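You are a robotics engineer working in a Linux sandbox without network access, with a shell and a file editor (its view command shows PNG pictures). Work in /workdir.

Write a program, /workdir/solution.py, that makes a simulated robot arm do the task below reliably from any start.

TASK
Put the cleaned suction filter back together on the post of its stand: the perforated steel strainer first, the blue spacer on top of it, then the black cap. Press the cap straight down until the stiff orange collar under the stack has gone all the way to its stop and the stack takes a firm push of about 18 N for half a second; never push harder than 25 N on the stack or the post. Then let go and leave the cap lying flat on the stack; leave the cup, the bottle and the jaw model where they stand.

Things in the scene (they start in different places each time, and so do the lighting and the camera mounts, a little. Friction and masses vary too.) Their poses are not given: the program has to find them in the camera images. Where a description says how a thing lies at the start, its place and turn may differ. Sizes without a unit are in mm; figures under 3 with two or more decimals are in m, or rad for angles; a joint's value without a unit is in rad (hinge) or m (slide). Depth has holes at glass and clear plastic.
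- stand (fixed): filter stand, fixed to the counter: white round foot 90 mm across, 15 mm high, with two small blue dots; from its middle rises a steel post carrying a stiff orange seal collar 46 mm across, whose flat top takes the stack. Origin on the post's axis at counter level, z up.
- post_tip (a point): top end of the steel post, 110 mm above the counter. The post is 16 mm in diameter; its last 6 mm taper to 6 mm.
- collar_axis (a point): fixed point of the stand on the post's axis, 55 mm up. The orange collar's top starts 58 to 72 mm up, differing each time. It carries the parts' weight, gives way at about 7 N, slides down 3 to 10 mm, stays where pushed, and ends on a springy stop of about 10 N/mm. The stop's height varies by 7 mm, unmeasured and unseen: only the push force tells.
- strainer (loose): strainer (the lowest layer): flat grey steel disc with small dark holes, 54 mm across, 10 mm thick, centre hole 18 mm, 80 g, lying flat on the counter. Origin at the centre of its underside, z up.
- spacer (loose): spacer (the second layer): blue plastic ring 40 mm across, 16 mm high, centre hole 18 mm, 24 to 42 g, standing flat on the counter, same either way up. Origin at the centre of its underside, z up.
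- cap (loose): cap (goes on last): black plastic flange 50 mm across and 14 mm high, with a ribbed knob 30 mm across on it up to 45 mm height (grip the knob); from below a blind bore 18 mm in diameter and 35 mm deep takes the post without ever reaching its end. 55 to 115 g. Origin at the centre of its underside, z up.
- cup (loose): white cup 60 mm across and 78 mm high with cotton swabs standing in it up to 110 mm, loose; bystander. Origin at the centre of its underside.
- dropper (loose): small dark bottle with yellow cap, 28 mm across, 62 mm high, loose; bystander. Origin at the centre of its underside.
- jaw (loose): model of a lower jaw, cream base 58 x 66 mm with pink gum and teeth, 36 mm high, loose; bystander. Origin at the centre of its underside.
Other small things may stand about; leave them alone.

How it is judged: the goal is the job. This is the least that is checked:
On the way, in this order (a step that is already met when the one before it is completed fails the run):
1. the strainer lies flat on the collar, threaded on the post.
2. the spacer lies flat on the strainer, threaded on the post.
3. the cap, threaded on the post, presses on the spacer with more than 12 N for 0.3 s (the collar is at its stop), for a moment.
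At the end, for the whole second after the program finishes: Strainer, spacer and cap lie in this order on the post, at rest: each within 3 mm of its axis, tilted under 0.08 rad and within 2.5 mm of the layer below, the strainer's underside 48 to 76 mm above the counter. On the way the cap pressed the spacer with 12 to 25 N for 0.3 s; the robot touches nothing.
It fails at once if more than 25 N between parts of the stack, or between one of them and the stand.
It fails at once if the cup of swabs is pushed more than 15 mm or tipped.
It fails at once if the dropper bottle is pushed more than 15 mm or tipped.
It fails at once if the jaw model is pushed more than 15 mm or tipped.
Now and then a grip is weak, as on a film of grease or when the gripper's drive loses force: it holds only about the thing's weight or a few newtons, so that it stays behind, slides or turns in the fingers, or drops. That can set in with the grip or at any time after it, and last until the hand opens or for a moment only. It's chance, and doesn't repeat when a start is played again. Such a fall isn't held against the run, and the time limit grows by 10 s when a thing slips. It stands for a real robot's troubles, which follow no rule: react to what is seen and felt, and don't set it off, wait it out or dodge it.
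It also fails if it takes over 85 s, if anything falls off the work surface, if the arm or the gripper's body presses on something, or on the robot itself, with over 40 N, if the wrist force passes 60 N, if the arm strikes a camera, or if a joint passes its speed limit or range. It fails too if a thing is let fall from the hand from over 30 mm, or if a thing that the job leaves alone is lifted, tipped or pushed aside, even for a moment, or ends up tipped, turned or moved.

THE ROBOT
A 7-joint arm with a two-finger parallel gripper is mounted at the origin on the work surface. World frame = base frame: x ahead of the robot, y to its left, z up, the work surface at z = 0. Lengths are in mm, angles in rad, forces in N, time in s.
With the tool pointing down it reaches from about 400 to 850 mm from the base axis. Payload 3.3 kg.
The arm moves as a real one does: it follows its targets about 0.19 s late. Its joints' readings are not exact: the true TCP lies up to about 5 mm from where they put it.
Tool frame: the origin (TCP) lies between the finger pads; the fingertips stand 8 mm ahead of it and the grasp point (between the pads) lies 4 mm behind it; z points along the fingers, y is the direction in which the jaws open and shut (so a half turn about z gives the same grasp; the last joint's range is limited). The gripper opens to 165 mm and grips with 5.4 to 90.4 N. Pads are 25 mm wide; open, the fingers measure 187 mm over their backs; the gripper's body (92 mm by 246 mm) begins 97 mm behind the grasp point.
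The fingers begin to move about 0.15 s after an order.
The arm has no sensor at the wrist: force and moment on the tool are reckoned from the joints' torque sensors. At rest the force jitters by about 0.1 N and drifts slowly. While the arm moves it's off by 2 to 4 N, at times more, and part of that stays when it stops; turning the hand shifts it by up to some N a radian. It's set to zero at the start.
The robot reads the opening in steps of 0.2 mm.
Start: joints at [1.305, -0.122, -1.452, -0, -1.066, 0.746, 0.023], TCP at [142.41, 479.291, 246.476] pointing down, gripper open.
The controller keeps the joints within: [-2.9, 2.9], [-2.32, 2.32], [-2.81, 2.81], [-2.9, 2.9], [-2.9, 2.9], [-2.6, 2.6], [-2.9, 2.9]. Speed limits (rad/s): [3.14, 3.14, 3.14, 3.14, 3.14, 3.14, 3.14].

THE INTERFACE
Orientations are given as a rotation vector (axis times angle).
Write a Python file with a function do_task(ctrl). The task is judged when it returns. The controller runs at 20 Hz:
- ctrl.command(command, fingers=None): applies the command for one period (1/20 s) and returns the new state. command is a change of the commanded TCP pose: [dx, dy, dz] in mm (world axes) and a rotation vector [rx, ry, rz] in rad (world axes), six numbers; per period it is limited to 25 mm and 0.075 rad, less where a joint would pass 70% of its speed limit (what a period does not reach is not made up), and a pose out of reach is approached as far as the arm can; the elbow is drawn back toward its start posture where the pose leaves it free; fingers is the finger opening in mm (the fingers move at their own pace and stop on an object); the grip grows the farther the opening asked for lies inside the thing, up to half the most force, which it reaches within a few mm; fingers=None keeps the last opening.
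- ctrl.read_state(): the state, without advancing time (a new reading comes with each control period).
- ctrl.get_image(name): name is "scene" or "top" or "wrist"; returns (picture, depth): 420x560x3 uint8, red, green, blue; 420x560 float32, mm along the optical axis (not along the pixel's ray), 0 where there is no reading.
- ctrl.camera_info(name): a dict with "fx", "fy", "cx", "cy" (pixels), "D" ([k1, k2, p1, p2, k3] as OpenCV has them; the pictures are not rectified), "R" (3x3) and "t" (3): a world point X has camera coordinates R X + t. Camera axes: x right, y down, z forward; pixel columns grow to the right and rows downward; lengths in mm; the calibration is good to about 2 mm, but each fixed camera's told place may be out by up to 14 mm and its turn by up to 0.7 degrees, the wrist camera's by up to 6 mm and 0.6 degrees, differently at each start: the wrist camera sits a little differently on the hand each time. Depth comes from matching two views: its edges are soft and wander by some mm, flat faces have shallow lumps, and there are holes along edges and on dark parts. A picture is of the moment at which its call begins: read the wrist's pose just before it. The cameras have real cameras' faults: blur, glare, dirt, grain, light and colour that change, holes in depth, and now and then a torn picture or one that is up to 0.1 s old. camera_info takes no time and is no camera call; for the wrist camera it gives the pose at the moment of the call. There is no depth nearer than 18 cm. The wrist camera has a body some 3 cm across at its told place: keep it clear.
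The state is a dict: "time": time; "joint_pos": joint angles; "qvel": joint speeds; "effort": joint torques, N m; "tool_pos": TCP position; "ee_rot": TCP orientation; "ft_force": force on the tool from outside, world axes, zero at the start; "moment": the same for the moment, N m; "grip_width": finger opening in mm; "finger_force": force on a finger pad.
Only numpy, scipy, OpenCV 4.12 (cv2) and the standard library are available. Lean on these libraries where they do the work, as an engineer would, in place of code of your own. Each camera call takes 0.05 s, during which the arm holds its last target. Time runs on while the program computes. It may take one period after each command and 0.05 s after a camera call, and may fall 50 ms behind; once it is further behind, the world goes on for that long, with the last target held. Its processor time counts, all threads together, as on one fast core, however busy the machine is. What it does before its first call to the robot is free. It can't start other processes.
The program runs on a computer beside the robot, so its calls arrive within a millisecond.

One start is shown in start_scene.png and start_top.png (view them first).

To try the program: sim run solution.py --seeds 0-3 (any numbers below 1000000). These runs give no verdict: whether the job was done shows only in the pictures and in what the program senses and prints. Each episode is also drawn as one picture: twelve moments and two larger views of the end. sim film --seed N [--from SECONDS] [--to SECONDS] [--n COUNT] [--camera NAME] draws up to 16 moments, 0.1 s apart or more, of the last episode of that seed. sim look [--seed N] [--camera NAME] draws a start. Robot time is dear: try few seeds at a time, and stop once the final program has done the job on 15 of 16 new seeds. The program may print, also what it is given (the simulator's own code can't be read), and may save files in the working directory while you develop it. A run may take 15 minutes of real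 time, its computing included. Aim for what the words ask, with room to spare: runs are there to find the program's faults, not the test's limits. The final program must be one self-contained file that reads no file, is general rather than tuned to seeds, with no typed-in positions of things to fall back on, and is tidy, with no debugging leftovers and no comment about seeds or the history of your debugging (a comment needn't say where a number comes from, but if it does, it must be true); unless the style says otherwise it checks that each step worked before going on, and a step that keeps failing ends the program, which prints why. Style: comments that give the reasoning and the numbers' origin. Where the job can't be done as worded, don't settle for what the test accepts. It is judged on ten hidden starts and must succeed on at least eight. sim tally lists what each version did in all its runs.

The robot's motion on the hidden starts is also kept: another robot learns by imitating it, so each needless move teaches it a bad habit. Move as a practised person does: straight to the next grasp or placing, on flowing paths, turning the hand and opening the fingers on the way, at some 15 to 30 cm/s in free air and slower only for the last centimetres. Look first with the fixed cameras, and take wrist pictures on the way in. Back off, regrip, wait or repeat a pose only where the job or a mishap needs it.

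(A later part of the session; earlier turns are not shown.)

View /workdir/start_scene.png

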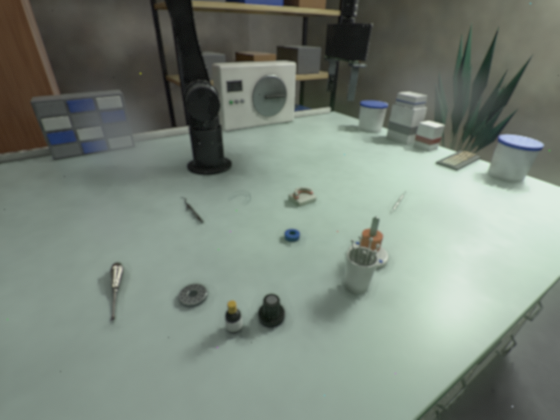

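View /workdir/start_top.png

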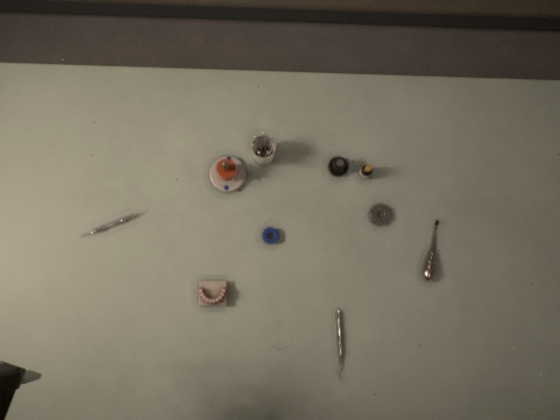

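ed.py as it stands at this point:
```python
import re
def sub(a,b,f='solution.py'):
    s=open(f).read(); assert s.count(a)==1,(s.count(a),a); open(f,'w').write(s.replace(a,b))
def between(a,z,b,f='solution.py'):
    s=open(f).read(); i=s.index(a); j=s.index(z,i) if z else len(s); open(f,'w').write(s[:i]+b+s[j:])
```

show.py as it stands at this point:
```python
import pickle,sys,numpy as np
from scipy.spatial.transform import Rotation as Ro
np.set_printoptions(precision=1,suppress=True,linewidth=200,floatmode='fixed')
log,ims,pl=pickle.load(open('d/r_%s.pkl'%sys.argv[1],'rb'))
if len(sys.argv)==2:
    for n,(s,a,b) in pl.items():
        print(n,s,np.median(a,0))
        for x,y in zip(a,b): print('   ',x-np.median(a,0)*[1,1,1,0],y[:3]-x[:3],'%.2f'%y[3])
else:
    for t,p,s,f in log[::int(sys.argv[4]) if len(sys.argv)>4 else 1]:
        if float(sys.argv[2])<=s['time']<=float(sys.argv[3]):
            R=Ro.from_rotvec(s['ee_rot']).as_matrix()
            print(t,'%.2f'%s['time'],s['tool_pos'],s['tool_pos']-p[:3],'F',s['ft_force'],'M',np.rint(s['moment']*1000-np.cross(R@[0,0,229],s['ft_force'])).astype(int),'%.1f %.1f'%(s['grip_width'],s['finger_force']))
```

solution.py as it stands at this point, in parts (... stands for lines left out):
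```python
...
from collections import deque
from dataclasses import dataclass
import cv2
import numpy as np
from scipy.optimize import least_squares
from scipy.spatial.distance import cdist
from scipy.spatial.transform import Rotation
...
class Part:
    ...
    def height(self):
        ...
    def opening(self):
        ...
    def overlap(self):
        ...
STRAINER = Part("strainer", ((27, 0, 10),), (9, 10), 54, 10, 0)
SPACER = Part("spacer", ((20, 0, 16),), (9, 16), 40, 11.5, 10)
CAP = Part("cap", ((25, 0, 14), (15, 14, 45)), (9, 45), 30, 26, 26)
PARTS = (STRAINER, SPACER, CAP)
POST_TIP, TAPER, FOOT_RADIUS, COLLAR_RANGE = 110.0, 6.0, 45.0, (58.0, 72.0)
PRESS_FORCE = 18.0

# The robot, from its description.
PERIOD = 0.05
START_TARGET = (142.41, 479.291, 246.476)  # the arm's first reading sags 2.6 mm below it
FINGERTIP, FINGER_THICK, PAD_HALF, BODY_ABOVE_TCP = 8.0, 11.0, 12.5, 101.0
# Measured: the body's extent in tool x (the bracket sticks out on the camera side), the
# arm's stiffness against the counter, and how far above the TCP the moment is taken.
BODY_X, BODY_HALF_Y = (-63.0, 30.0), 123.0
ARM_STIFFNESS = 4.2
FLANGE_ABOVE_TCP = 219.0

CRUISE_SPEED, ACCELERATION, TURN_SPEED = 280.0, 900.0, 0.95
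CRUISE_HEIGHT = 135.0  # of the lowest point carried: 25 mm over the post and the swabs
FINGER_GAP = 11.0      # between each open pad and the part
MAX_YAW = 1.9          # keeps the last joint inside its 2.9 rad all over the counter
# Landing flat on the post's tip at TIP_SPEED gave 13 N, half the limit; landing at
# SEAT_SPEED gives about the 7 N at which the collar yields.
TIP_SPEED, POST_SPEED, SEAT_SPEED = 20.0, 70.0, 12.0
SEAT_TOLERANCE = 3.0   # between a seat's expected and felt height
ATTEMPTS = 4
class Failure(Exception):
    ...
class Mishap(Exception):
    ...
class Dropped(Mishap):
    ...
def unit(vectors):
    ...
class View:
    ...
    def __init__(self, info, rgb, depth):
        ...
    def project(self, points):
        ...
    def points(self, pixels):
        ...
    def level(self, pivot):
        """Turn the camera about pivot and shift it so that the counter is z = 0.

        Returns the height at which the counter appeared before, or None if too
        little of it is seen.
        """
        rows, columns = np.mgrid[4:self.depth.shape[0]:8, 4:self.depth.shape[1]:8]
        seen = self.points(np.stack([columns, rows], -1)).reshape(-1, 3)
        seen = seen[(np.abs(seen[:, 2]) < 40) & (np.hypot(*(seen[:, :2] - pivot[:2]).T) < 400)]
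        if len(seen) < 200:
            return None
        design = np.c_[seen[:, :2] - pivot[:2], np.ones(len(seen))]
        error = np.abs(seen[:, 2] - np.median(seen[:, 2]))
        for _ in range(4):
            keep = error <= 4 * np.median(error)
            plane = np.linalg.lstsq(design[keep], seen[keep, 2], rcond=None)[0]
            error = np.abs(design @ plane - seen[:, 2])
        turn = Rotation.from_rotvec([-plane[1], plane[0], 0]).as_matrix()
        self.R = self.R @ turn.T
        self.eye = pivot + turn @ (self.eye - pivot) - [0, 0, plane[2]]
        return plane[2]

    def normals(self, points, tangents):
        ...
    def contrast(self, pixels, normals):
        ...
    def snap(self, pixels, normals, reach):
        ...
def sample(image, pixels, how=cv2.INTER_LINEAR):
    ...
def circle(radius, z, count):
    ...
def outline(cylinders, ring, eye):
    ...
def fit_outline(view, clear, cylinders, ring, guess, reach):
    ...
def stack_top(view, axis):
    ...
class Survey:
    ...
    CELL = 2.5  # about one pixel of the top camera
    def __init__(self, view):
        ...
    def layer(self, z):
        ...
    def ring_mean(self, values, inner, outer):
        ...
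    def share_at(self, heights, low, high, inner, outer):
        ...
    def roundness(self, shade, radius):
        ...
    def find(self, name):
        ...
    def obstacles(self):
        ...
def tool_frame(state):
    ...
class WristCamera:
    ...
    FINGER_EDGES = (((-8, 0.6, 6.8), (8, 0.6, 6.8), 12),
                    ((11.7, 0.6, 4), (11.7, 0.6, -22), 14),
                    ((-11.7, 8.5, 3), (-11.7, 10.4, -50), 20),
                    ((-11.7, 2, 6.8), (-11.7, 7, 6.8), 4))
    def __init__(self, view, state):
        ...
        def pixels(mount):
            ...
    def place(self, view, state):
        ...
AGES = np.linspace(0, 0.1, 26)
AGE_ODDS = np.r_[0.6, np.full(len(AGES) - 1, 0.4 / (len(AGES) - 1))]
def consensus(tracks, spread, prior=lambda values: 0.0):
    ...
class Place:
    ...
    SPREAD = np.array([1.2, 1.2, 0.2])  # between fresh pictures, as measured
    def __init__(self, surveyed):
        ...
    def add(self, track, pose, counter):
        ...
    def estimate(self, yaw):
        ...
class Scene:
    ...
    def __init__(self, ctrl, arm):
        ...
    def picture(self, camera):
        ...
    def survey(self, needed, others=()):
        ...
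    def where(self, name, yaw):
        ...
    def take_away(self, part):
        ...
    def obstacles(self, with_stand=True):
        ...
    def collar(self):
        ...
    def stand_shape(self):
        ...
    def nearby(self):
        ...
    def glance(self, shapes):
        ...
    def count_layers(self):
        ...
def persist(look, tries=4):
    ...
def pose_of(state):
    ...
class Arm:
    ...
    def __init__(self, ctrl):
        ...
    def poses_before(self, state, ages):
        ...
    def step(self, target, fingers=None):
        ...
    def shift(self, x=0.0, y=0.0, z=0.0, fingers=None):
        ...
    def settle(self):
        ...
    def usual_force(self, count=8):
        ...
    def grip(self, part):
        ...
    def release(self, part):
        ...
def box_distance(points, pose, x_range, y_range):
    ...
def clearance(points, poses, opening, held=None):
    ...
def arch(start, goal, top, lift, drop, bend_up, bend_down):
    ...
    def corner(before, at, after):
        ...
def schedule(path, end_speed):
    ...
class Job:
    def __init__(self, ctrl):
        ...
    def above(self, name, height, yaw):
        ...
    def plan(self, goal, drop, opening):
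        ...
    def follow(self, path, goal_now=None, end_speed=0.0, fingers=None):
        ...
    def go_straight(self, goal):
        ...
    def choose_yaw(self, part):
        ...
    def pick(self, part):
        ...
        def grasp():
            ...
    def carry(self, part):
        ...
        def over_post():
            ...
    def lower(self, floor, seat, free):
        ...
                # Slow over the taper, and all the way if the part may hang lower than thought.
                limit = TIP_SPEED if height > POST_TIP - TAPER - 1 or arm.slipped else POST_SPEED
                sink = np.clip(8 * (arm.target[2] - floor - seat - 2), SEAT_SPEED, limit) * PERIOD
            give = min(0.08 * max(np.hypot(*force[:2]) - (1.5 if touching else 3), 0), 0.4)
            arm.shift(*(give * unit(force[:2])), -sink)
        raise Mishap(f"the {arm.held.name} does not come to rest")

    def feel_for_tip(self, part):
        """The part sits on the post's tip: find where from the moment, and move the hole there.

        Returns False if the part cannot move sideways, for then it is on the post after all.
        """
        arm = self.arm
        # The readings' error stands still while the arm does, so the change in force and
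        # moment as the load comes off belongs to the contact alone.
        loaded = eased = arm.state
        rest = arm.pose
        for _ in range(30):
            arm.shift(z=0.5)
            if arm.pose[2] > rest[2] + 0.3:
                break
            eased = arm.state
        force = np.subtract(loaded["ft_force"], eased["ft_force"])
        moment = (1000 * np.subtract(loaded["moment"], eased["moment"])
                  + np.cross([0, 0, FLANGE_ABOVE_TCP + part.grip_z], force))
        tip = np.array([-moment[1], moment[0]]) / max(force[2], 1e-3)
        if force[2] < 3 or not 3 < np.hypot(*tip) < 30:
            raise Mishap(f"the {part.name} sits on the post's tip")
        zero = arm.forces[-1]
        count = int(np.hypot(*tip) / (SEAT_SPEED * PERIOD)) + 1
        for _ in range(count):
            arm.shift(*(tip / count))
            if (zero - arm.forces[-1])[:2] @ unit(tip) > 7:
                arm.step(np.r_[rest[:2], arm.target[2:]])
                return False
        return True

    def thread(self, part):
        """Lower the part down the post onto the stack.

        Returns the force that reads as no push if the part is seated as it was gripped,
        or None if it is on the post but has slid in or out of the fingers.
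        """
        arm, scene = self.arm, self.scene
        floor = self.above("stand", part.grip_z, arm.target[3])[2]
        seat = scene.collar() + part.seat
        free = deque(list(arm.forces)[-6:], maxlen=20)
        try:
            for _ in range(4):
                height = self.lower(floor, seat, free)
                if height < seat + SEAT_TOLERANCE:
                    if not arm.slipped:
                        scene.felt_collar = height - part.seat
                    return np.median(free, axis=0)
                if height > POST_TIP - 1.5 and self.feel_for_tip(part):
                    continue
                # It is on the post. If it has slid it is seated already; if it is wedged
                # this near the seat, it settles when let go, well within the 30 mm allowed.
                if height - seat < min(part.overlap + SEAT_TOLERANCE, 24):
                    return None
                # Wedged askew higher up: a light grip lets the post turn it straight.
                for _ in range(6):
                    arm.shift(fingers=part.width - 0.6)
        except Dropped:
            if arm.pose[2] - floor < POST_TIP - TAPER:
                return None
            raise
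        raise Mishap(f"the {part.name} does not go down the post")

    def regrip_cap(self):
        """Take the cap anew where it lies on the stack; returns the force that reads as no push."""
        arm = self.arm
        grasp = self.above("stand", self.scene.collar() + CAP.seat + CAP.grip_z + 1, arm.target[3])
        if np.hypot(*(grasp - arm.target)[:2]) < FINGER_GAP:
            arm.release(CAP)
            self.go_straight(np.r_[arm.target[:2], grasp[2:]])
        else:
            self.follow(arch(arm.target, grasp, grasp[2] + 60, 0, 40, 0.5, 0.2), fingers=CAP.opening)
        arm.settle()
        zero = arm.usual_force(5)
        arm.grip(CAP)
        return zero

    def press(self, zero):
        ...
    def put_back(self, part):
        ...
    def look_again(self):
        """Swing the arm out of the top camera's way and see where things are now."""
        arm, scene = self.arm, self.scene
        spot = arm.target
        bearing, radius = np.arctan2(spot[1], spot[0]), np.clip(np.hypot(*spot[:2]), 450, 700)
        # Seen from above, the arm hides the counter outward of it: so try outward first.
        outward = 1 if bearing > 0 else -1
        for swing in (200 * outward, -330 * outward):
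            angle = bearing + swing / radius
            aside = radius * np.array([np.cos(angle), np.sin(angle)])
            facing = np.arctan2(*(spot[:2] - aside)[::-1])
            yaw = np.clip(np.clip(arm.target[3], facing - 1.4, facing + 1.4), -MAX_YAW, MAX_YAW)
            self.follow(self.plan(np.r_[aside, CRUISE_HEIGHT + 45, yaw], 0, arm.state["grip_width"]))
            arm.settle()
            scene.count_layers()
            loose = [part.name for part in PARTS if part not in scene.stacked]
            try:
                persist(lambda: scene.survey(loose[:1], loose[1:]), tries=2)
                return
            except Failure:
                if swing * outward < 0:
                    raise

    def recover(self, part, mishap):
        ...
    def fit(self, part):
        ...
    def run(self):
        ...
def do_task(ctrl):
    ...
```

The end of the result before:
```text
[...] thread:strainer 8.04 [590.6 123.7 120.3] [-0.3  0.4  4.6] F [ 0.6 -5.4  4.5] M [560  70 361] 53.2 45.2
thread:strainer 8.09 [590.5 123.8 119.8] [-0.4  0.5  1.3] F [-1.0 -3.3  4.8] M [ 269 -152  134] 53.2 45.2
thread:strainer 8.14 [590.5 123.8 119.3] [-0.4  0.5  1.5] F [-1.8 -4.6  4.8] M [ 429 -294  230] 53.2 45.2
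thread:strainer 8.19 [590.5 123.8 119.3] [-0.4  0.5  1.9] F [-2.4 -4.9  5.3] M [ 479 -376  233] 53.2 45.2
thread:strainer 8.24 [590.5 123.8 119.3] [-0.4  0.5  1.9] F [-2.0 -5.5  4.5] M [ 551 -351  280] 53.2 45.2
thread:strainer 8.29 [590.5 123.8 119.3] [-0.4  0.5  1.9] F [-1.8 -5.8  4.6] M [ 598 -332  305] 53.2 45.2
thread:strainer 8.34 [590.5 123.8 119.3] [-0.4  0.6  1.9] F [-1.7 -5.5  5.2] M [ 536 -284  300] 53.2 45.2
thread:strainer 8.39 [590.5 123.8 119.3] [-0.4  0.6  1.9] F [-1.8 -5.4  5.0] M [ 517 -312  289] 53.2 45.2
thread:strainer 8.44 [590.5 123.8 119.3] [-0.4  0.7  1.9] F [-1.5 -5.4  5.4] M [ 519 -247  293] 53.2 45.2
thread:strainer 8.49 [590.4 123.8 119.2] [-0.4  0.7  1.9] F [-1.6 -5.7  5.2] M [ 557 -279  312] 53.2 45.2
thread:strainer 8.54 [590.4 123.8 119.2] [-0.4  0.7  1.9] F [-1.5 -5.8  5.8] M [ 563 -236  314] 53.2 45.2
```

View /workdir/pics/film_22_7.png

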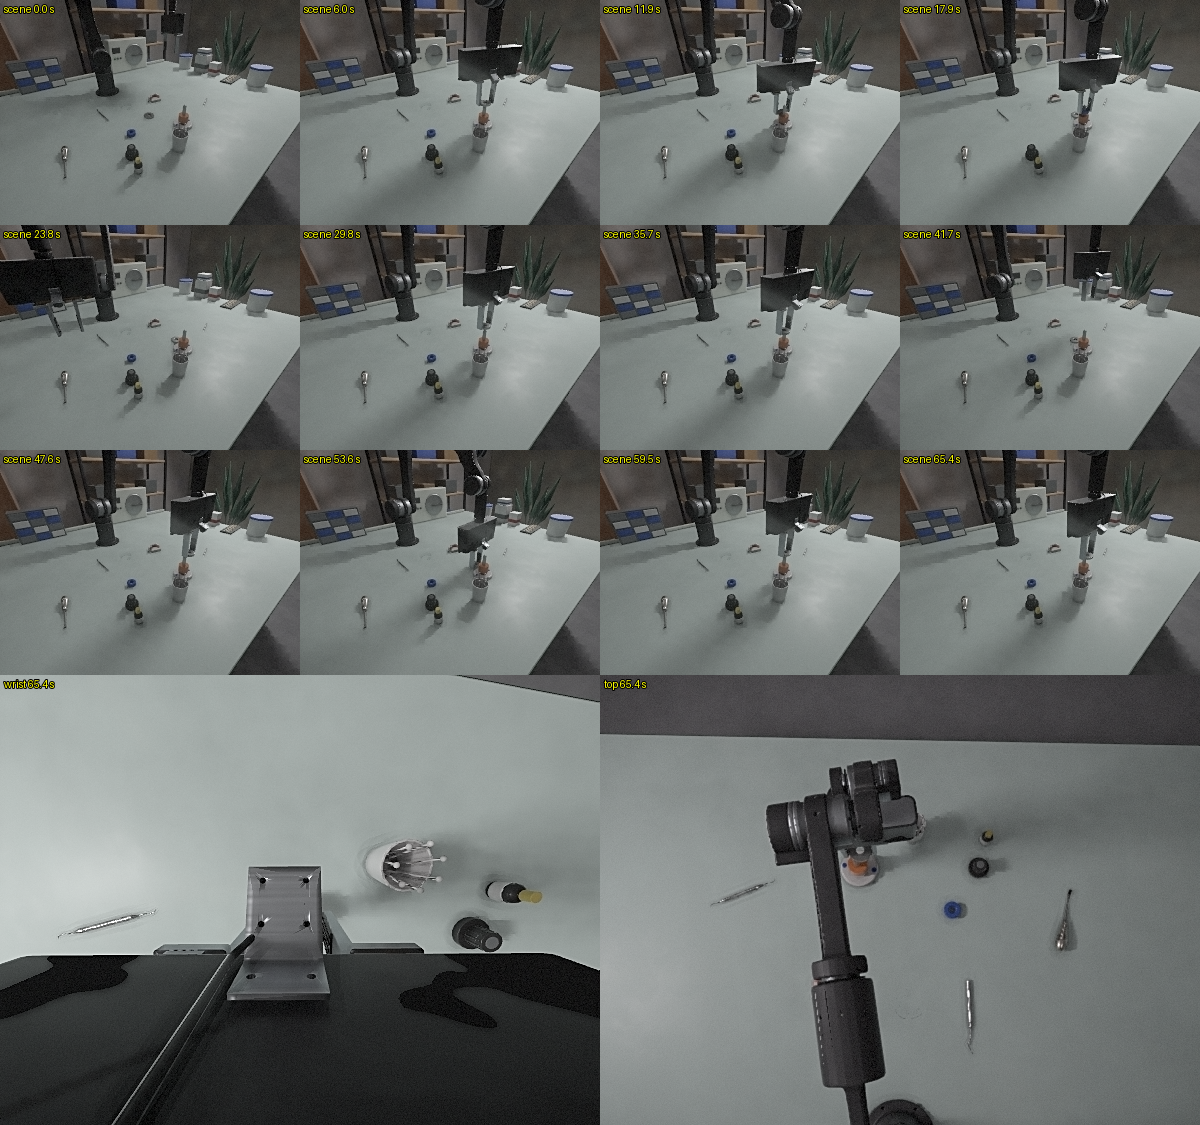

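```bash
cd /workdir; python3 - <<'E'
from ed import *
between("    def feel_for_tip(","    def thread(","")
between("        try:\n            for _ in range(4):","    def regrip_cap",'''        try:
            height = self.lower(floor, seat, free)
        except Dropped:
            if arm.pose[2] - floor < POST_TIP - TAPER:
                return None
            raise
        if height < seat + SEAT_TOLERANCE:
            if not arm.slipped:
                scene.felt_collar = height - part.seat
            return np.median(free, axis=0)
        # A part that has slid down the pads meets its seat that much early.
        if height < min(seat + part.overlap + SEAT_TOLERANCE, POST_TIP - TAPER / 2):
            return None
        # It is on the tip or wedged: it has shifted in the fingers, or the post was measured wrongly.
        scene.places["stand"] = Place(scene.places["stand"].surveyed)
        raise Mishap(f"the {part.name} does not go down the post")

''')
sub(""", the
# arm's stiffness against the counter, and how far above the TCP the moment is taken.""","""
# and the arm's stiffness against the counter in N/mm.""")
sub("FLANGE_ABOVE_TCP = 219.0\n","")
sub("            scene.count_layers()\n","            scene.count_layers()\n            scene.glance({\"stand\": scene.stand_shape()})\n")
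E
sed -i "s/(-7,6)/(-3.3,3)/;s/(5,-7.5)/(2.5,-3.7)/" inj_off.py
cat > inj_drop.py <<'E'
def _inject(r,f):
    if f is not None: r.lastf=f
    d=r.__dict__.setdefault('done',{}); a=r.job and r.job.arm
    if getattr(r,'left',0):
        r.left-=1; return r.wide if r.left else r.lastf
    if a and a.held and a.held.name not in d:
        tag,z=_PLAN[a.held.name]; h=a.pose[2]-a.held.grip_z
        if r.tag.startswith(tag) and (h>z if tag=='carry' else h<z):
            d[a.held.name]=1; r.left=3; r.wide=a.held.width+3; return r.wide
    return f
E
cat solution.py wrap.py inj_off.py > dev_off.py; sim run dev_off.py --seeds 6
(cat solution.py wrap.py inj_drop.py; echo "_PLAN={'strainer':('carry',0),'spacer':('carry',60),'cap':('thread',125)}") > dev_dropA.py;  sim run dev_dropA.py --seeds 8
(cat solution.py wrap.py inj_drop.py; echo "_PLAN={'strainer':('carry',80),'spacer':('thread',125),'cap':('carry',60)}") > dev_dropB.py;  sim run dev_dropB.py --seeds 9
```

```text
seed 6: ran (26.14 s, 0.14 s of it while the program computed)
  peaks (forces smoothed over 0.04 s; joint_speed as a share of its limit): {'wrist_N': 19.97, 'joint_speed': 0.26}
  printed:
    The filter is assembled and pressed home.
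    log 8880 seen collar 65.0 {'stand': 9.6, 'strainer': 2.6, 'spacer': 7.9, 'cap': 9.8}
    thread:str 2.5s d[ 3.7 -0.8] z64.8 Fz7 Fxy6 | thread:spa 2.1s d[-0.6 -0.6] z64.5 Fz9 Fxy5 | thread:cap 2.5s d[-1.7  4.8] z63.7 Fz4 Fxy4 | press 2.1s d[0.6 0.3] z60.9 Fz14 Fxy5
seed 6 drawn, picture: /workdir/pics/film_23_6.png
1 run
seed 8: ran (35.28 s, 0.23 s of it while the program computed)
  peaks (forces smoothed over 0.04 s; joint_speed as a share of its limit): {'wrist_N': 18.3, 'joint_speed': 0.43}
  printed:
    Mishap: the strainer slipped out of the fingers.
    Mishap: the spacer slipped out of the fingers.
    The filter is assembled and pressed home.
    log 0380 seen collar 67.2 {'stand': 7.8, 'strainer': 4.2, 'spacer': 4.9, 'cap': 10.3}
    thread:str 2.1s d[-0.3  0.6] z66.9 Fz6 Fxy5 | thread:spa 1.9s d[0.1 0. ] z67.1 Fz6 Fxy3 | thread:cap 2.1s d[ 0.3 -0. ] z67.1 Fz8 Fxy3 | press 1.9s d[ 0.1 -0.1] z69.0 Fz13 Fxy4
    weak 13 ('carry:strainer', 4.18, 0.0) ('thread:cap', 28.48, 0.0)
seed 8 drawn, picture: /workdir/pics/film_24_8.png
1 run
seed 9: ran (34.77 s, 0.22 s of it while the program computed)
  peaks (forces smoothed over 0.04 s; joint_speed as a share of its limit): {'wrist_N': 15.97, 'joint_speed': 0.36}
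  printed:
    Mishap: the strainer slipped out of the fingers.
    Mishap: the spacer slipped out of the fingers.
    Mishap: the cap slipped out of the fingers.
    The filter is assembled and pressed home.
    log 1091 seen collar 70.8 {'stand': 8.9, 'strainer': 3.3, 'spacer': 8.1, 'cap': 2.1}
    thread:str 1.9s d[0.2 0. ] z71.3 Fz6 Fxy3 | thread:spa 0.5s d[ 0.7 -0. ] z71.3 Fz1 Fxy3 | thread:cap 1.5s d[0.1 0. ] z70.7 Fz7 Fxy3 | press 2.7s d[0.1 0.2] z62.8 Fz18 Fxy4
    weak 15 ('carry:strainer', 4.92, 0.0) ('carry:cap', 22.82, 0.0)
seed 9 drawn, picture: /workdir/pics/film_25_9.png
1 run
```

View /workdir/pics/film_25_9.png

```bash
cd /workdir; python3 show.py 8880 0 50 2| grep -A70 thread:cap | cut -d M -f1; echo; python3 show.py 0380 3.9 6.3 2;echo; python3 show.py 0380 28.2 34 2
```

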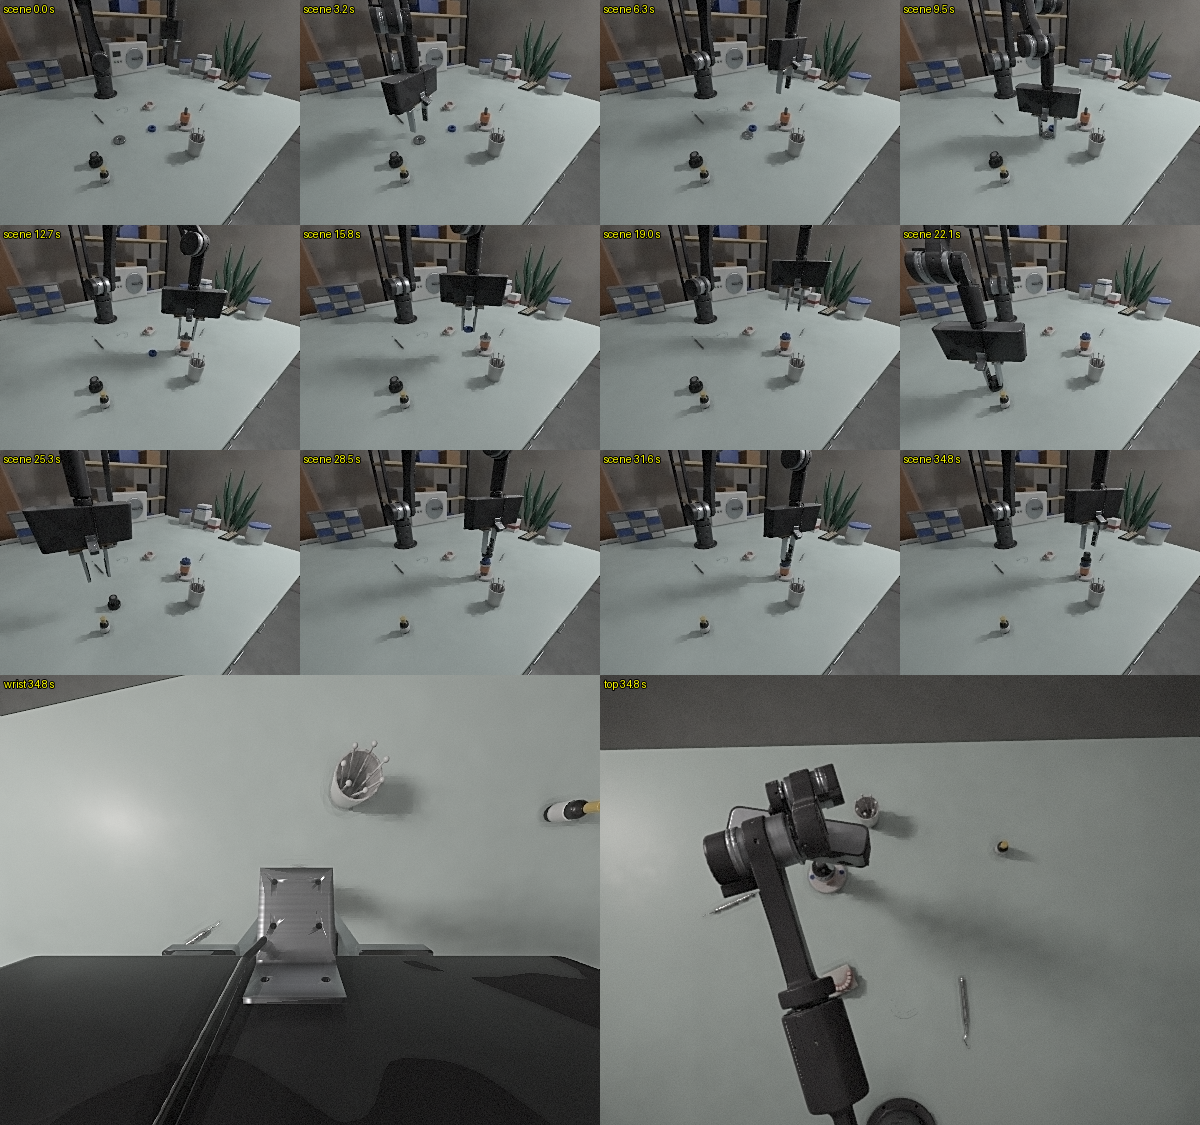

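```text
thread:cap 19.39 [429.4 187.2 149.4] [ 0.1 -0.7  7.6] F [ 1.5 -6.2  0.2] 
thread:cap 19.49 [429.1 188.0 146.0] [-0.2  0.0  6.1] F [ 0.3 -6.7 -0.0] 
thread:cap 19.59 [429.4 188.0 143.1] [0.1 0.0 5.3] F [ 1.4 -7.3  0.6] 
thread:cap 19.69 [429.5 188.0 140.4] [0.3 0.0 4.6] F [ 1.1 -6.5  1.8] 
thread:cap 19.79 [429.7 188.0 138.1] [0.4 0.0 4.3] F [ 1.3 -5.4  6.5] 
thread:cap 19.89 [429.7 188.4 136.9] [0.4 0.5 1.1] F [-0.6 -1.5  6.3] 
thread:cap 19.99 [429.6 188.9 136.3] [0.6 0.4 1.7] F [-1.2 -1.8  5.6] 
thread:cap 20.09 [429.6 189.2 135.9] [0.7 0.2 1.7] F [-0.9 -1.1  6.1] 
thread:cap 20.19 [429.5 189.6 135.2] [ 0.9 -0.0  1.6] F [-0.6 -1.9  8.0] 
thread:cap 20.29 [429.4 190.2 134.6] [0.9 0.0 1.6] F [-1.6 -3.6  8.2] 
thread:cap 20.39 [429.2 190.7 134.0] [1.0 0.3 1.6] F [-1.9 -3.0  6.8] 
thread:cap 20.49 [429.0 191.2 133.4] [1.2 0.4 1.6] F [-2.1 -3.4  8.1] 
thread:cap 20.59 [428.8 191.6 132.8] [1.3 0.6 1.6] F [-1.0 -5.2  8.4] 
thread:cap 20.69 [428.6 192.1 132.3] [1.3 0.9 1.6] F [-0.7 -2.8  6.5] 
thread:cap 20.79 [428.2 192.4 130.8] [1.0 0.9 1.5] F [-0.2 -0.4  2.2] 
thread:cap 20.89 [428.0 192.6 129.8] [0.8 0.6 4.7] F [ 0.1 -2.5  1.9] 
thread:cap 20.99 [427.7 192.7 127.6] [0.6 0.6 5.5] F [-0.1 -2.7  3.7] 
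thread:cap 21.09 [427.6 192.8 124.3] [0.5 0.7 3.6] F [ 1.5 -3.6  2.3] 
thread:cap 21.19 [427.6 192.8 122.1] [0.4 0.6 2.6] F [ 0.5 -2.0  0.8] 
thread:cap 21.29 [427.6 192.8 120.7] [0.4 0.5 2.3] F [ 1.8 -1.3  3.0] 
thread:cap 21.39 [427.6 192.8 119.5] [0.4 0.5 2.3] F [ 1.7 -1.0  3.2] 
thread:cap 21.49 [427.6 192.8 118.3] [0.4 0.5 2.3] F [-1.2 -0.7  4.8] 
thread:cap 21.59 [427.6 192.8 117.7] [0.5 0.4 0.8] F [ 0.0 -0.2  8.7] 
thread:cap 21.69 [427.6 192.8 117.5] [0.5 0.3 1.1] F [ 1.4 -0.6  8.2] 
press 21.79 [427.6 192.8 117.5] [0.5 0.3 1.5] F [ 1.4 -1.0  8.0] 
press 21.89 [427.6 192.8 117.3] [0.5 0.3 2.3] F [ 0.9 -0.7  8.4] 
press 21.99 [427.6 192.8 116.8] [0.5 0.3 2.7] F [ 0.8 -0.3  7.1] 
press 22.09 [427.6 192.8 116.0] [0.5 0.3 2.9] F [-1.0  1.8  8.0] 
press 22.19 [427.6 192.8 115.0] [0.5 0.3 2.9] F [-0.3  0.4  8.9] 
press 22.29 [427.6 192.8 114.1] [0.6 0.3 2.8] F [-0.6 -0.7  7.9] 
press 22.39 [427.6 192.8 113.2] [0.6 0.3 2.9] F [-1.3 -1.1  9.0] 
press 22.49 [427.7 192.8 112.9] [0.6 0.3 3.3] F [-2.4 -1.8 11.7] 
press 22.59 [427.7 192.8 112.6] [0.7 0.3 3.6] F [-3.4 -1.5 13.3] 
press 22.69 [427.7 192.8 112.4] [0.7 0.3 3.9] F [-2.5 -0.5 14.3] 
press 22.79 [427.7 192.8 112.2] [0.7 0.3 4.2] F [-2.7 -0.3 16.6] 
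press 22.89 [427.7 192.8 112.1] [0.7 0.3 4.3] F [-2.8 -0.4 18.3] 
press 22.99 [427.7 192.8 112.0] [0.7 0.3 4.3] F [-3.0 -0.5 19.6] 
press 23.09 [427.8 192.8 112.0] [0.7 0.3 4.2] F [-2.7 -1.0 20.0] 
press 23.19 [427.7 192.8 111.9] [0.7 0.3 4.2] F [-2.6 -1.2 20.2] 
press 23.29 [427.8 192.8 111.9] [0.7 0.3 4.2] F [-2.8 -1.3 20.3] 
press 23.39 [427.8 192.8 111.9] [0.7 0.3 4.2] F [-2.9 -1.3 20.4] 
press 23.49 [427.8 192.8 111.9] [0.7 0.3 4.1] F [-2.9 -1.4 20.3] 
press 23.59 [427.8 192.8 111.9] [ 0.7  0.3 -0.6] F [-2.9 -1.4 20.4] 
press 23.69 [427.8 192.8 112.1] [ 0.7  0.3 -1.7] F [-2.6 -2.1 15.9] 
press 23.79 [427.7 192.8 112.5] [ 0.7  0.3 -2.4] F [-2.2 -0.7 12.0] 
run 23.89 [427.7 192.8 113.0] [ 0.6  0.3 -2.6] F [-0.0 -0.9  5.1] 
run 23.99 [427.6 192.8 113.2] [ 0.5  0.3 -2.3] F [ 0.6 -1.2  2.9] 
run 24.09 [425.4 189.1 113.1] [-1.7 -3.4 -3.9] F [ 1.2 -6.8  0.3] 
run 24.19 [425.1 187.9 113.6] [ -2.0  -4.6 -12.1] F [ 0.9 -5.1  0.1] 
run 24.29 [426.4 189.5 118.2] [ -0.6  -3.0 -24.2] F [ 2.7 -6.5 -3.7] 
run 24.39 [427.2 190.7 129.9] [  0.1  -1.8 -26.2] F [ 1.2 -7.1 -1.7] 
run 24.49 [427.8 191.7 144.6] [  0.8  -0.8 -19.9] F [ 2.1 -5.7 -1.0] 
run 24.59 [428.1 192.3 156.5] [  1.0  -0.2 -10.9] F [ 1.5 -6.2 -0.8] 
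run 24.69 [427.8 192.5 163.5] [ 0.7 -0.0 -4.1] F [-0.5 -6.3 -0.0] 
run 24.79 [427.4 192.5 166.2] [ 0.3 -0.0 -1.4] F [ 0.1 -5.8 -0.6] 

pick:strainer 3.98 [639.6  62.5  13.8] [ 0.4 -0.4  0.7] F [ 3.8 12.4  1.9] M [-2909   895    33] 52.1 45.2
carry:strainer 4.08 [639.6  62.5  13.8] [ 0.4 -0.4 -6.3] F [ 3.5 12.3  2.6] M [-2864   833    15] 52.1 45.2
carry:strainer 4.23 [637.6  62.5  14.5] [ -0.6  -1.1 -32.6] F [ 3.5 11.7 -2.3] M [-2675   782    32] 56.2 0.0
carry:strainer 4.38 [635.4  63.1  35.2] [  6.3  -8.5 -49.9] F [ 3.8 12.1 -3.0] M [-2688   841    65] 51.3 0.0
recover:strainer 4.53 [633.0  69.5  71.7] [ 12.4  -9.6 -31.6] F [ 4.0 10.2 -0.2] M [-2421   717  -105] 44.3 0.0
recover:strainer 4.63 [625.6  76.2  92.4] [  4.9  -2.9 -11.0] F [ 2.9 11.2  0.9] M [-2407   705    32] 44.1 0.0
recover:strainer 4.73 [622.2  80.6 100.8] [ 1.5  1.5 -2.5] F [ 3.0 11.0 -0.7] M [-2348   660    62] 60.4 0.0
recover:strainer 4.83 [620.5  80.7 102.5] [-0.2  1.7 -5.4] F [ 4.8 12.6 -3.4] M [-2587  1024   122] 73.9 0.0
recover:strainer 4.93 [619.5  80.6 104.3] [ -1.1   1.2 -15.8] F [ 4.3 11.3 -0.7] M [-2593  1005   127] 75.8 0.0
recover:strainer 5.03 [619.5  80.4 111.5] [  1.6  -8.1 -19.6] F [ 3.7 12.0 -1.8] M [-2638   826    68] 76.0 0.0
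recover:strainer 5.13 [620.8  80.5 122.3] [  8.9 -28.3 -19.1] F [ 4.2  7.8 -2.3] M [-1833   872    77] 76.0 0.0
recover:strainer 5.23 [617.5  93.3 133.4] [ 13.1 -40.9 -16.7] F [ 4.4  5.3 -0.1] M [-1391   943   124] 76.0 0.0
recover:strainer 5.33 [611.3 114.9 143.2] [ 14.6 -45.3 -14.0] F [ 2.4  9.9 -0.6] M [-2246   512   -53] 76.0 0.0
recover:strainer 5.43 [604.4 139.6 151.6] [ 15.3 -46.9 -11.8] F [ 3.6 10.8  1.7] M [-2584   838    38] 76.0 0.0
recover:strainer 5.53 [596.9 165.4 158.6] [ 15.5 -47.0 -10.1] F [ 3.4  9.6 -0.9] M [-2101   743    68] 76.0 0.0
recover:strainer 5.63 [589.2 191.5 164.7] [ 14.2 -42.6  -8.3] F [4.9 9.5 1.0] M [-2241  1120   177] 76.0 0.0
recover:strainer 5.73 [581.4 217.4 170.8] [ 11.3 -33.2  -5.4] F [ 3.7 10.4 -1.9] M [-2212   810    76] 76.0 0.0
recover:strainer 5.83 [575.2 238.2 176.1] [  8.5 -24.0  -2.4] F [ 2.8 10.7 -1.3] M [-2223   638    14] 76.0 0.0
recover:strainer 5.93 [570.3 253.3 179.0] [  5.4 -15.3  -0.7] F [ 4.1 10.7  1.1] M [-2412   984   138] 76.0 0.0
recover:strainer 6.03 [566.7 263.0 180.1] [ 2.3 -7.1  0.1] F [ 3.7  9.5 -1.8] M [-1929   839   133] 76.0 0.0
recover:strainer 6.13 [564.9 267.8 180.3] [ 0.5 -2.3  0.3] F [ 5.5  9.4 -1.1] M [-1993  1243   282] 76.0 0.0
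recover:strainer 6.23 [564.2 269.3 180.1] [-0.2 -0.8  0.1] F [ 4.6  9.4 -1.8] M [-1970  1021   181] 76.0 0.0

thread:cap 28.27 [476.1 207.2 147.1] [0.6 0.3 6.1] F [-0.0 10.8 -0.4] M [-2462   -13   280] 28.9 45.2
thread:cap 28.38 [476.0 207.0 144.1] [0.5 0.1 5.1] F [-1.6 10.0  1.8] M [-2427  -412   156] 31.4 0.0
thread:cap 28.48 [475.9 206.9 141.5] [ 0.4 -0.0  4.5] F [2.0 8.4 0.5] M [-1962   451   407] 32.9 0.0
thread:cap 28.57 [475.8 206.9 139.8] [ 0.3 -0.1  4.8] F [-0.2 10.4  5.6] M [-2351   -20   299] 28.7 45.2
thread:cap 28.68 [475.8 206.9 138.2] [ 0.3 -0.1  0.9] F [ 0.3 12.0  6.2] M [-2862    15   369] 28.7 45.2
thread:cap 28.77 [475.8 206.9 138.0] [ 0.3 -0.2  1.9] F [-0.2 11.1  5.6] M [-2568   -31   319] 28.7 45.2
thread:cap 28.88 [475.8 206.9 137.4] [ 0.3 -0.2  1.5] F [ 0.0 10.9  6.9] M [-2669   -44   317] 28.7 45.2
thread:cap 28.98 [475.8 206.9 136.6] [ 0.3 -0.2  1.5] F [ 0.5 10.3  5.1] M [-2378   105   342] 28.7 45.2
thread:cap 29.07 [475.8 206.9 135.8] [ 0.3 -0.2  1.5] F [0.0 9.4 5.9] M [-2244   -33   274] 28.7 45.2
thread:cap 29.18 [475.8 206.9 134.9] [ 0.3 -0.2  1.5] F [0.3 9.3 6.3] M [-2259    17   287] 28.7 45.2
thread:cap 29.27 [475.8 206.9 134.1] [ 0.3 -0.2  1.5] F [0.1 9.9 5.8] M [-2343   -21   296] 28.7 45.2
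thread:cap 29.38 [475.8 206.9 133.3] [ 0.3 -0.2  1.5] F [0.3 9.8 4.2] M [-2201    83   315] 28.7 45.2
thread:cap 29.48 [475.8 206.9 132.4] [ 0.3 -0.2  1.5] F [-0.6  9.5  5.5] M [-2241  -170   239] 28.7 45.2
thread:cap 29.57 [475.8 206.9 131.6] [ 0.3 -0.2  1.5] F [-0.7  8.8  5.6] M [-2103  -197   202] 28.7 45.2
thread:cap 29.68 [475.8 206.9 131.0] [ 0.3 -0.1  1.7] F [0.5 7.6 8.8] M [-1893    84   274] 28.7 45.2
thread:cap 29.77 [475.8 206.9 130.8] [ 0.3 -0.1  1.8] F [ 0.5  9.1 10.0] M [-2163   109   313] 28.7 45.2
thread:cap 29.88 [475.8 206.9 130.6] [ 0.3 -0.1  1.8] F [-0.2  8.2 11.8] M [-2000   -63   247] 28.7 45.2
thread:cap 29.98 [475.8 206.9 130.5] [ 0.3 -0.1  1.9] F [ 0.2  8.4 12.2] M [-2003    31   256] 28.7 45.2
thread:cap 30.07 [475.8 206.9 130.5] [ 0.3 -0.1  1.9] F [-0.2  7.7 13.5] M [-1954   -58   219] 28.7 45.2
run 30.18 [475.8 206.9 130.5] [ 0.3 -0.0 -0.0] F [-0.1  8.0 13.9] M [-2056   -24   241] 28.7 45.2
run 30.27 [475.8 206.9 130.5] [ 0.3 -0.0 -0.0] F [-0.1  8.0 13.8] M [-2041   -11   255] 28.7 45.2
run 30.38 [475.8 207.0 129.2] [ 0.3 -0.0 -0.1] F [ 2.2 10.0  1.5] M [-2428   452   474] 44.5 0.0
run 30.48 [476.1 207.1 128.8] [0.6 0.1 4.7] F [1.0 9.9 1.8] M [-2354   217   372] 51.1 0.0
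run 30.57 [475.1 206.6 126.2] [-0.5 -0.4  3.0] F [2.0 9.8 0.3] M [-2283   459   457] 51.9 0.0
run 30.68 [474.5 206.3 123.8] [-1.0 -0.6  0.7] F [ 1.3  9.2 -0.1] M [-2124   310   392] 52.1 0.0
run 30.77 [475.0 206.6 123.1] [-0.5 -0.4 -0.0] F [ 1.2  9.8 -0.2] M [-2227   269   369] 52.1 0.0
run 30.88 [475.3 206.7 123.1] [-0.2 -0.3 -0.1] F [ 0.4  9.7 -0.4] M [-2171    88   301] 52.1 0.0
run 30.98 [475.4 206.8 123.1] [-0.1 -0.2 -0.1] F [ 0.7  9.4 -1.0] M [-2063   193   329] 46.2 0.0
run 31.07 [475.5 206.9 123.1] [-0.0 -0.1 -0.1] F [ 0.8  9.1 -0.9] M [-2015   225   316] 29.1 45.2
press 31.18 [475.5 206.9 123.1] [-0.0 -0.1  0.4] F [ 0.4  9.1 -1.0] M [-2006   142   297] 29.1 45.2
press 31.27 [475.5 206.9 123.0] [-0.0 -0.1  1.3] F [0.5 8.6 0.5] M [-1952   145   296] 29.1 45.2
press 31.38 [475.5 206.9 122.7] [-0.0 -0.1  2.1] F [0.6 9.2 2.4] M [-2071   171   309] 29.1 45.2
press 31.48 [475.5 206.9 122.4] [-0.0 -0.1  2.7] F [0.3 8.8 5.8] M [-2002   102   280] 29.1 45.2
press 31.57 [475.5 206.9 122.1] [ 0.0 -0.1  3.3] F [0.4 8.9 9.0] M [-2112   227   333] 29.1 45.2
press 31.68 [475.6 206.9 121.8] [ 0.1 -0.1  3.6] F [-0.0  9.9 13.0] M [-2552   238   381] 29.1 45.2
press 31.77 [475.6 206.9 121.5] [ 0.1 -0.1  3.7] F [ 0.6  9.4 14.2] M [-2415   511   449] 29.1 45.2
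press 31.88 [475.7 206.9 121.4] [ 0.2 -0.1  3.8] F [-0.9  8.4 15.5] M [-2211   249   319] 29.1 45.2
press 31.98 [475.7 206.9 121.2] [ 0.2 -0.1  3.9] F [-0.4  8.0 16.0] M [-2112   465   389] 29.1 45.2
press 32.08 [475.7 206.9 121.2] [ 0.2 -0.1  3.9] F [-0.5  8.5 17.0] M [-2270   450   385] 29.1 45.2
press 32.17 [475.7 206.9 121.1] [ 0.2 -0.0  4.0] F [-1.1  8.3 17.2] M [-2227   364   354] 29.1 45.2
press 32.27 [475.7 206.9 121.1] [ 0.2 -0.1  4.0] F [-1.0  8.4 17.7] M [-2289   393   364] 29.1 45.2
press 32.38 [475.7 206.9 121.1] [ 0.2 -0.0  3.9] F [-1.3  8.4 18.0] M [-2295   318   343] 29.1 45.2
press 32.48 [475.8 206.9 121.0] [ 0.2 -0.0  3.9] F [-1.6  8.1 17.9] M [-2208   278   315] 29.1 45.2
press 32.58 [475.8 206.9 121.0] [ 0.2 -0.0  3.9] F [-1.7  8.1 18.0] M [-2208   239   285] 29.1 45.2
press 32.67 [475.8 206.9 121.0] [ 0.2 -0.0  0.0] F [-1.8  8.1 17.9] M [-2200   223   289] 29.1 45.2
press 32.77 [475.8 206.9 121.1] [ 0.2 -0.0 -1.2] F [-1.5  8.1 17.5] M [-2187   251   306] 29.1 45.2
press 32.88 [475.7 206.9 121.6] [ 0.2 -0.1 -1.9] F [-1.8  6.7 11.8] M [-1664    66   187] 29.1 45.2
press 32.98 [475.6 206.9 122.0] [ 0.1 -0.1 -2.6] F [-1.5  9.1  8.4] M [-2073  -135   197] 29.1 45.2
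run 33.08 [475.5 206.9 122.4] [-0.0 -0.1 -2.3] F [-0.6 10.9  4.7] M [-2377   -84   260] 29.1 45.2
run 33.17 [475.4 206.9 122.2] [-0.1 -0.1 -2.5] F [ 0.4 10.0 -1.9] M [-2201   128   334] 34.8 0.0
run 33.27 [475.4 206.8 122.3] [-0.1 -0.1 -6.9] F [-0.0  9.5 -1.2] M [-2112   -12   258] 49.4 0.0
run 33.38 [474.7 206.5 124.5] [ -0.8  -0.4 -18.2] F [ 0.4  8.4 -1.7] M [-1843   115   280] 51.7 0.0
run 33.48 [474.6 206.5 132.3] [ -0.9  -0.5 -26.8] F [ 0.2 10.4 -5.1] M [-2067   177   351] 51.9 0.0
run 33.58 [475.5 206.9 146.4] [ -0.1  -0.1 -23.7] F [ 0.5  9.6 -2.7] M [-1953   189   311] 52.1 0.0
run 33.67 [476.2 207.2 160.3] [  0.7   0.2 -15.1] F [ 0.4 10.2 -0.7] M [-2185   142   319] 52.1 0.0
run 33.77 [476.3 207.2 169.8] [ 0.8  0.3 -6.8] F [-0.4  7.9 -1.0] M [-1635   -36   191] 52.1 0.0
run 33.88 [476.0 207.1 174.4] [ 0.5  0.1 -2.3] F [ 1.3  9.4 -1.2] M [-1988   363   367] 52.1 0.0
run 33.98 [475.6 207.0 175.8] [ 0.1  0.0 -0.9] F [ 1.4  8.4 -1.3] M [-1765   360   349] 52.1 0.0
```

```bash
cd /workdir; cat > rel.py <<'E'
import pickle,sys,numpy as np
from scipy.spatial.transform import Rotation as Ro
np.set_printoptions(precision=1,suppress=True,linewidth=200,floatmode='fixed')
for k in sys.argv[1:]:
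    log=pickle.load(open('d/r_%s.pkl'%k,'rb'))[0]
    for i in range(1,len(log)):
        if log[i][0]=='run' and log[i-1][0][:3] in('thr','pre'):
            S=[l[2] for l in log[i:i+11]];R=Ro.from_rotvec(S[0]['ee_rot']).as_matrix()
            d=np.array([R.T@(s['tool_pos']-S[0]['tool_pos']) for s in S])
            print(k,log[i-1][0][:10].ljust(10),'ff',np.array([s['finger_force'] for s in S[3:]]),'dy',d[3:,1],'dz',-d[3:9,2])
E
python3 rel.py 1663 7376 3282 2681 8880 0380 1091; python3 show.py 8880 23.8 24.4; sim film --seed 6 --from 23.9 --to 24.5 --n 6 --camera scene
```

```text
1663 thread:str ff [0.0 0.0 0.0 0.0 0.0 0.0 0.0 0.0] dy [-0.1 -0.2 -0.1 -0.1 -0.8 -1.7 -1.3 -0.6] dz [-0.3 -0.4 -0.4 -0.3  1.2 13.3]
1663 thread:spa ff [0.0 0.0 0.0 0.0 0.0 0.0 0.0 0.0] dy [-0.3 -0.6 -0.8 -0.8 -1.1 -1.7 -2.1 -2.1] dz [-0.4 -0.7 -0.7 -0.7 -0.5  1.3]
1663 press      ff [2.4 1.6 1.9 1.6 0.7 0.0 0.0 0.0] dy [-0.1 -1.2 -3.1 -3.6 -3.9 -2.7 -1.6 -0.5] dz [-0.8 -0.9 -1.1 -1.0 -0.6  1.2]
7376 thread:str ff [0.0 0.0 0.0 0.0 0.0 0.0 0.0 0.0] dy [-1.2 -3.0 -4.1 -4.1 -3.6 -4.3 -4.6 -4.2] dz [-0.4 -0.8 -0.8 -0.8 -0.6  1.7]
7376 thread:spa ff [0.0 0.0 0.0 0.0 0.0 0.0 0.0 0.0] dy [-1.4 -3.2 -3.9 -3.4 -2.9 -3.7 -4.1 -3.8] dz [-0.5 -0.8 -0.9 -0.9 -0.6  1.7]
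7376 press      ff [ 8.5 10.1 10.0  8.6  5.8  0.0  0.0] dy [-1.7 -5.1 -7.5 -8.3 -8.6 -7.6 -4.9] dz [ 0.0 -0.1 -0.1  0.2  1.0  2.6]
3282 thread:str ff [0.0 0.0 0.0 0.0 0.0 0.0 0.0 0.0] dy [-0.6 -1.2 -1.5 -1.7 -1.8 -2.4 -2.8 -2.7] dz [-0.4 -0.7 -0.7 -0.7 -0.6  1.2]
3282 thread:spa ff [0.0 0.0 0.0 0.0 0.0 0.0 0.0 0.0] dy [-1.7 -3.4 -3.3 -2.8 -2.5 -2.8 -2.8 -2.5] dz [-0.7 -1.4 -1.4 -1.5 -1.1  0.9]
3282 press      ff [3.6 3.3 3.9 3.9 1.6 0.0 0.0 0.0] dy [-0.8 -4.1 -6.4 -7.2 -7.4 -6.2 -4.8 -3.1] dz [-0.6 -0.7 -0.7 -0.7 -0.0  1.5]
2681 thread:str ff [0.0 0.0 0.0 0.0 0.0 0.0 0.0 0.0] dy [-1.2 -2.5 -3.0 -3.5 -3.2 -2.9 -2.5 -1.5] dz [-0.6 -1.2 -1.2 -0.7  1.2 13.6]
2681 thread:spa ff [0.0 0.0 0.0 0.0 0.0 0.0 0.0 0.0] dy [-1.2 -2.4 -3.2 -3.7 -3.6 -3.3 -2.9 -4.5] dz [-0.6 -1.0 -1.0 -0.6  1.2 13.6]
2681 press      ff [2.9 2.2 2.5 3.1 0.7 0.0 0.0 0.0] dy [-1.2 -3.9 -6.5 -7.2 -7.1 -5.1 -3.4 -2.1] dz [-0.6 -0.5 -0.5 -0.6  0.1  1.8]
8880 thread:str ff [0.0 0.0 0.0 0.0 0.0 0.0 0.0 0.0] dy [ 1.5  3.9  4.8  3.5  2.8  1.4  0.7 -0.3] dz [-0.6 -1.4 -1.4 -0.8  1.3 14.0]
8880 thread:spa ff [0.0 0.0 0.0 0.0 0.0 0.0 0.0 0.0] dy [0.2 0.4 0.6 0.9 1.0 1.1 1.1 1.1] dz [-0.4 -0.3 -0.3 -0.2  0.3  2.7]
8880 press      ff [0.0 0.0 0.0 0.0 0.0 0.0 0.0 0.0] dy [-1.8 -4.3 -5.7 -5.6 -4.7 -3.5 -2.6 -2.1] dz [0.1 0.1 0.0 0.6 2.2 5.2]
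0380 thread:str ff [0.0 0.0 0.0 0.0 0.0 0.0 0.0 0.0] dy [ 0.2  0.7  1.2  0.1 -1.0 -2.0 -1.5  0.3] dz [-0.3 -0.4 -0.4 -0.1  1.6 13.8]
0380 thread:spa ff [0.0 0.0 0.0 0.0 0.0 0.0 0.0 0.0] dy [-0.1 -0.1  0.0  0.2 -0.1 -1.3 -2.2 -2.6] dz [-0.3 -0.4 -0.4 -0.4 -0.1  1.9]
0380 thread:cap ff [0.0 0.0 0.0 0.0 0.0 0.0 0.0 0.0] dy [-0.0  0.0  0.1  0.3 -0.1 -0.7 -1.1 -1.3] dz [-0.8 -1.3 -1.3 -1.7 -2.7 -4.2]
0380 press      ff [0.0 0.0 0.0 0.0 0.0 0.0 0.0 0.0] dy [-0.1 -0.1 -0.1 -0.5 -0.7 -0.9 -0.9 -0.6] dz [-0.0  0.1  0.1  0.7  2.2  5.2]
1091 thread:str ff [0.0 0.0 0.0 0.0 0.0 0.0 0.0 0.0] dy [-0.2 -0.3 -0.3 -0.6 -1.6 -2.8 -2.3 -2.2] dz [-0.3 -0.6 -0.7 -0.4  1.0 12.7]
1091 press      ff [0.0 0.0 0.0 0.0 0.0 0.0 0.0 0.0] dy [-0.0 -0.3 -0.5 -0.6 -0.6 -0.6 -0.6 -0.5] dz [-0.1  0.0  0.2  1.0  2.6  5.4]
press 23.84 [427.7 192.8 112.8] [ 0.6  0.3 -2.8] F [-0.7  0.5  8.7] M [ 443   94 -762] 29.3 45.2
run 23.89 [427.7 192.8 113.0] [ 0.6  0.3 -2.6] F [-0.0 -0.9  5.1] M [  493   373 -1005] 29.3 45.2
run 23.94 [427.6 192.8 113.1] [ 0.6  0.3 -2.4] F [ 0.4 -1.4  3.4] M [  529   390 -1102] 29.3 45.2
run 23.99 [427.6 192.8 113.2] [ 0.5  0.3 -2.3] F [ 0.6 -1.2  2.9] M [  558   266 -1095] 29.3 45.2
run 24.04 [427.0 191.2 113.0] [-0.1 -1.3 -2.5] F [ 1.8 -7.2 -0.1] M [  681    36 -1143] 35.0 0.0
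run 24.09 [425.4 189.1 113.1] [-1.7 -3.4 -3.9] F [ 1.2 -6.8  0.3] M [  575   123 -1092] 44.8 0.0
run 24.14 [424.7 187.9 113.0] [-2.4 -4.5 -7.1] F [ 0.3 -6.0 -0.6] M [ 492   33 -962] 49.4 0.0
run 24.19 [425.1 187.9 113.6] [ -2.0  -4.6 -12.1] F [ 0.9 -5.1  0.1] M [ 471  -61 -942] 51.1 0.0
run 24.24 [425.6 188.6 115.1] [ -1.5  -3.9 -18.4] F [ 0.6 -7.8 -1.5] M [  587   132 -1259] 51.7 0.0
run 24.29 [426.4 189.5 118.2] [ -0.6  -3.0 -24.2] F [ 2.7 -6.5 -3.7] M [  354   564 -1247] 51.9 0.0
run 24.34 [427.1 190.2 123.2] [  0.0  -2.2 -26.7] F [ 1.3 -6.3 -0.9] M [  523   108 -1092] 51.9 0.0
run 24.39 [427.2 190.7 129.9] [  0.1  -1.8 -26.2] F [ 1.2 -7.1 -1.7] M [  492   271 -1216] 52.1 0.0
picture: /workdir/pics/part_1_6.png
```

```bash
cd /workdir; cat > bias.py <<'E'
from solution import *
import pickle,sys,glob
np.set_printoptions(precision=2,suppress=True,linewidth=200)
for k in sys.argv[1:]:
    log,_,pl=pickle.load(open('d/r_%s.pkl'%k,'rb'));ims=sum([pickle.load(open(f,'rb')) for f in sorted(glob.glob('d/i_%s_*'%k))],[])
    T=np.array([l[2]['time'] for l in log]+[i[2]['time'] for i in ims]);P=np.array([l[2]['tool_pos'] for l in log]+[i[2]['tool_pos'] for i in ims]);o=T.argsort();T=T[o];P=P[o]
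    for n,(s,a,b) in pl.items():
        b=np.array(b);m=a[:,3]>.7
        if m.sum()<4: continue
        a=a[m];b=b[m];t=np.array([T[np.linalg.norm(P-p[:3],axis=1).argmin()] for p in b])
        v=np.stack([(np.interp(t,T,p)-np.interp(t-.05,T,p))/.05 for p in P.T],1)[:,:2]
        off=b[:,:2]+66*np.c_[np.cos(b[:,3]),np.sin(b[:,3])]-a[:,:2]
        c=lambda x:(x-x.mean(0)).ravel()
        A=np.c_[c(off),c(v),c(off[:,::-1]*[-1,1]),c(np.c_[np.cos(b[:,3]),np.sin(b[:,3])]),c(np.c_[-np.sin(b[:,3]),np.cos(b[:,3])])];y=c(a[:,:2])
        globals().setdefault('D',{}).setdefault(k,[]).append((A,y));D.setdefault(n,[]).append((A,y));D.setdefault('all',[]).append((A,y))
for n,L in D.items():
    A=np.vstack([l[0] for l in L]);y=np.concatenate([l[1] for l in L]);x=np.linalg.solve(A.T@A+np.diag([1,1,1,.02,.02]),A.T@y);print(n,len(y)//2,'scale/lat ms/rot (1e-3)',x[:3]*1000,x[3:],'%.2f %.2f'%(y.std(),(A@x-y).std()))
E
python3 bias.py 9153 1663 7376 3282 2681 8880 0380 1091
```

```text
9153 9 scale/lat ms/rot (1e-3) [ 6.97  5.81 -4.5 ] [ 4.12 -1.88] 0.86 0.31
stand 53 scale/lat ms/rot (1e-3) [ 9.62  1.56 -5.05] [-2.4  -0.24] 0.92 0.52
all 151 scale/lat ms/rot (1e-3) [ 6.56  1.15 -6.08] [-1.73  0.44] 0.69 0.47
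1663 23 scale/lat ms/rot (1e-3) [ 4.71  0.12 -4.81] [-0.45  1.64] 0.40 0.24
strainer 12 scale/lat ms/rot (1e-3) [-1.67  3.87 -4.82] [-1.1   1.05] 0.26 0.14
spacer 43 scale/lat ms/rot (1e-3) [ 7.08  1.61 -7.19] [-0.86  1.53] 0.50 0.25
cap 43 scale/lat ms/rot (1e-3) [ 0.21  1.52 -7.15] [-2.16  0.34] 0.60 0.34
7376 29 scale/lat ms/rot (1e-3) [ 1.02  2.74 -7.32] [0.66 1.58] 0.76 0.44
3282 5 scale/lat ms/rot (1e-3) [-5.46  0.37 -8.04] [ 0.32 -0.92] 0.33 0.15
2681 21 scale/lat ms/rot (1e-3) [ 2.24  2.91 -8.45] [0.51 1.1 ] 0.56 0.22
8880 24 scale/lat ms/rot (1e-3) [ 9.71  0.05 -2.25] [-2.92 -0.6 ] 0.62 0.42
0380 25 scale/lat ms/rot (1e-3) [ 3.68  2.37 -5.9 ] [-2.02  1.31] 0.59 0.29
1091 15 scale/lat ms/rot (1e-3) [12.63  0.76 -6.52] [-1.65  0.38] 1.14 0.28
```

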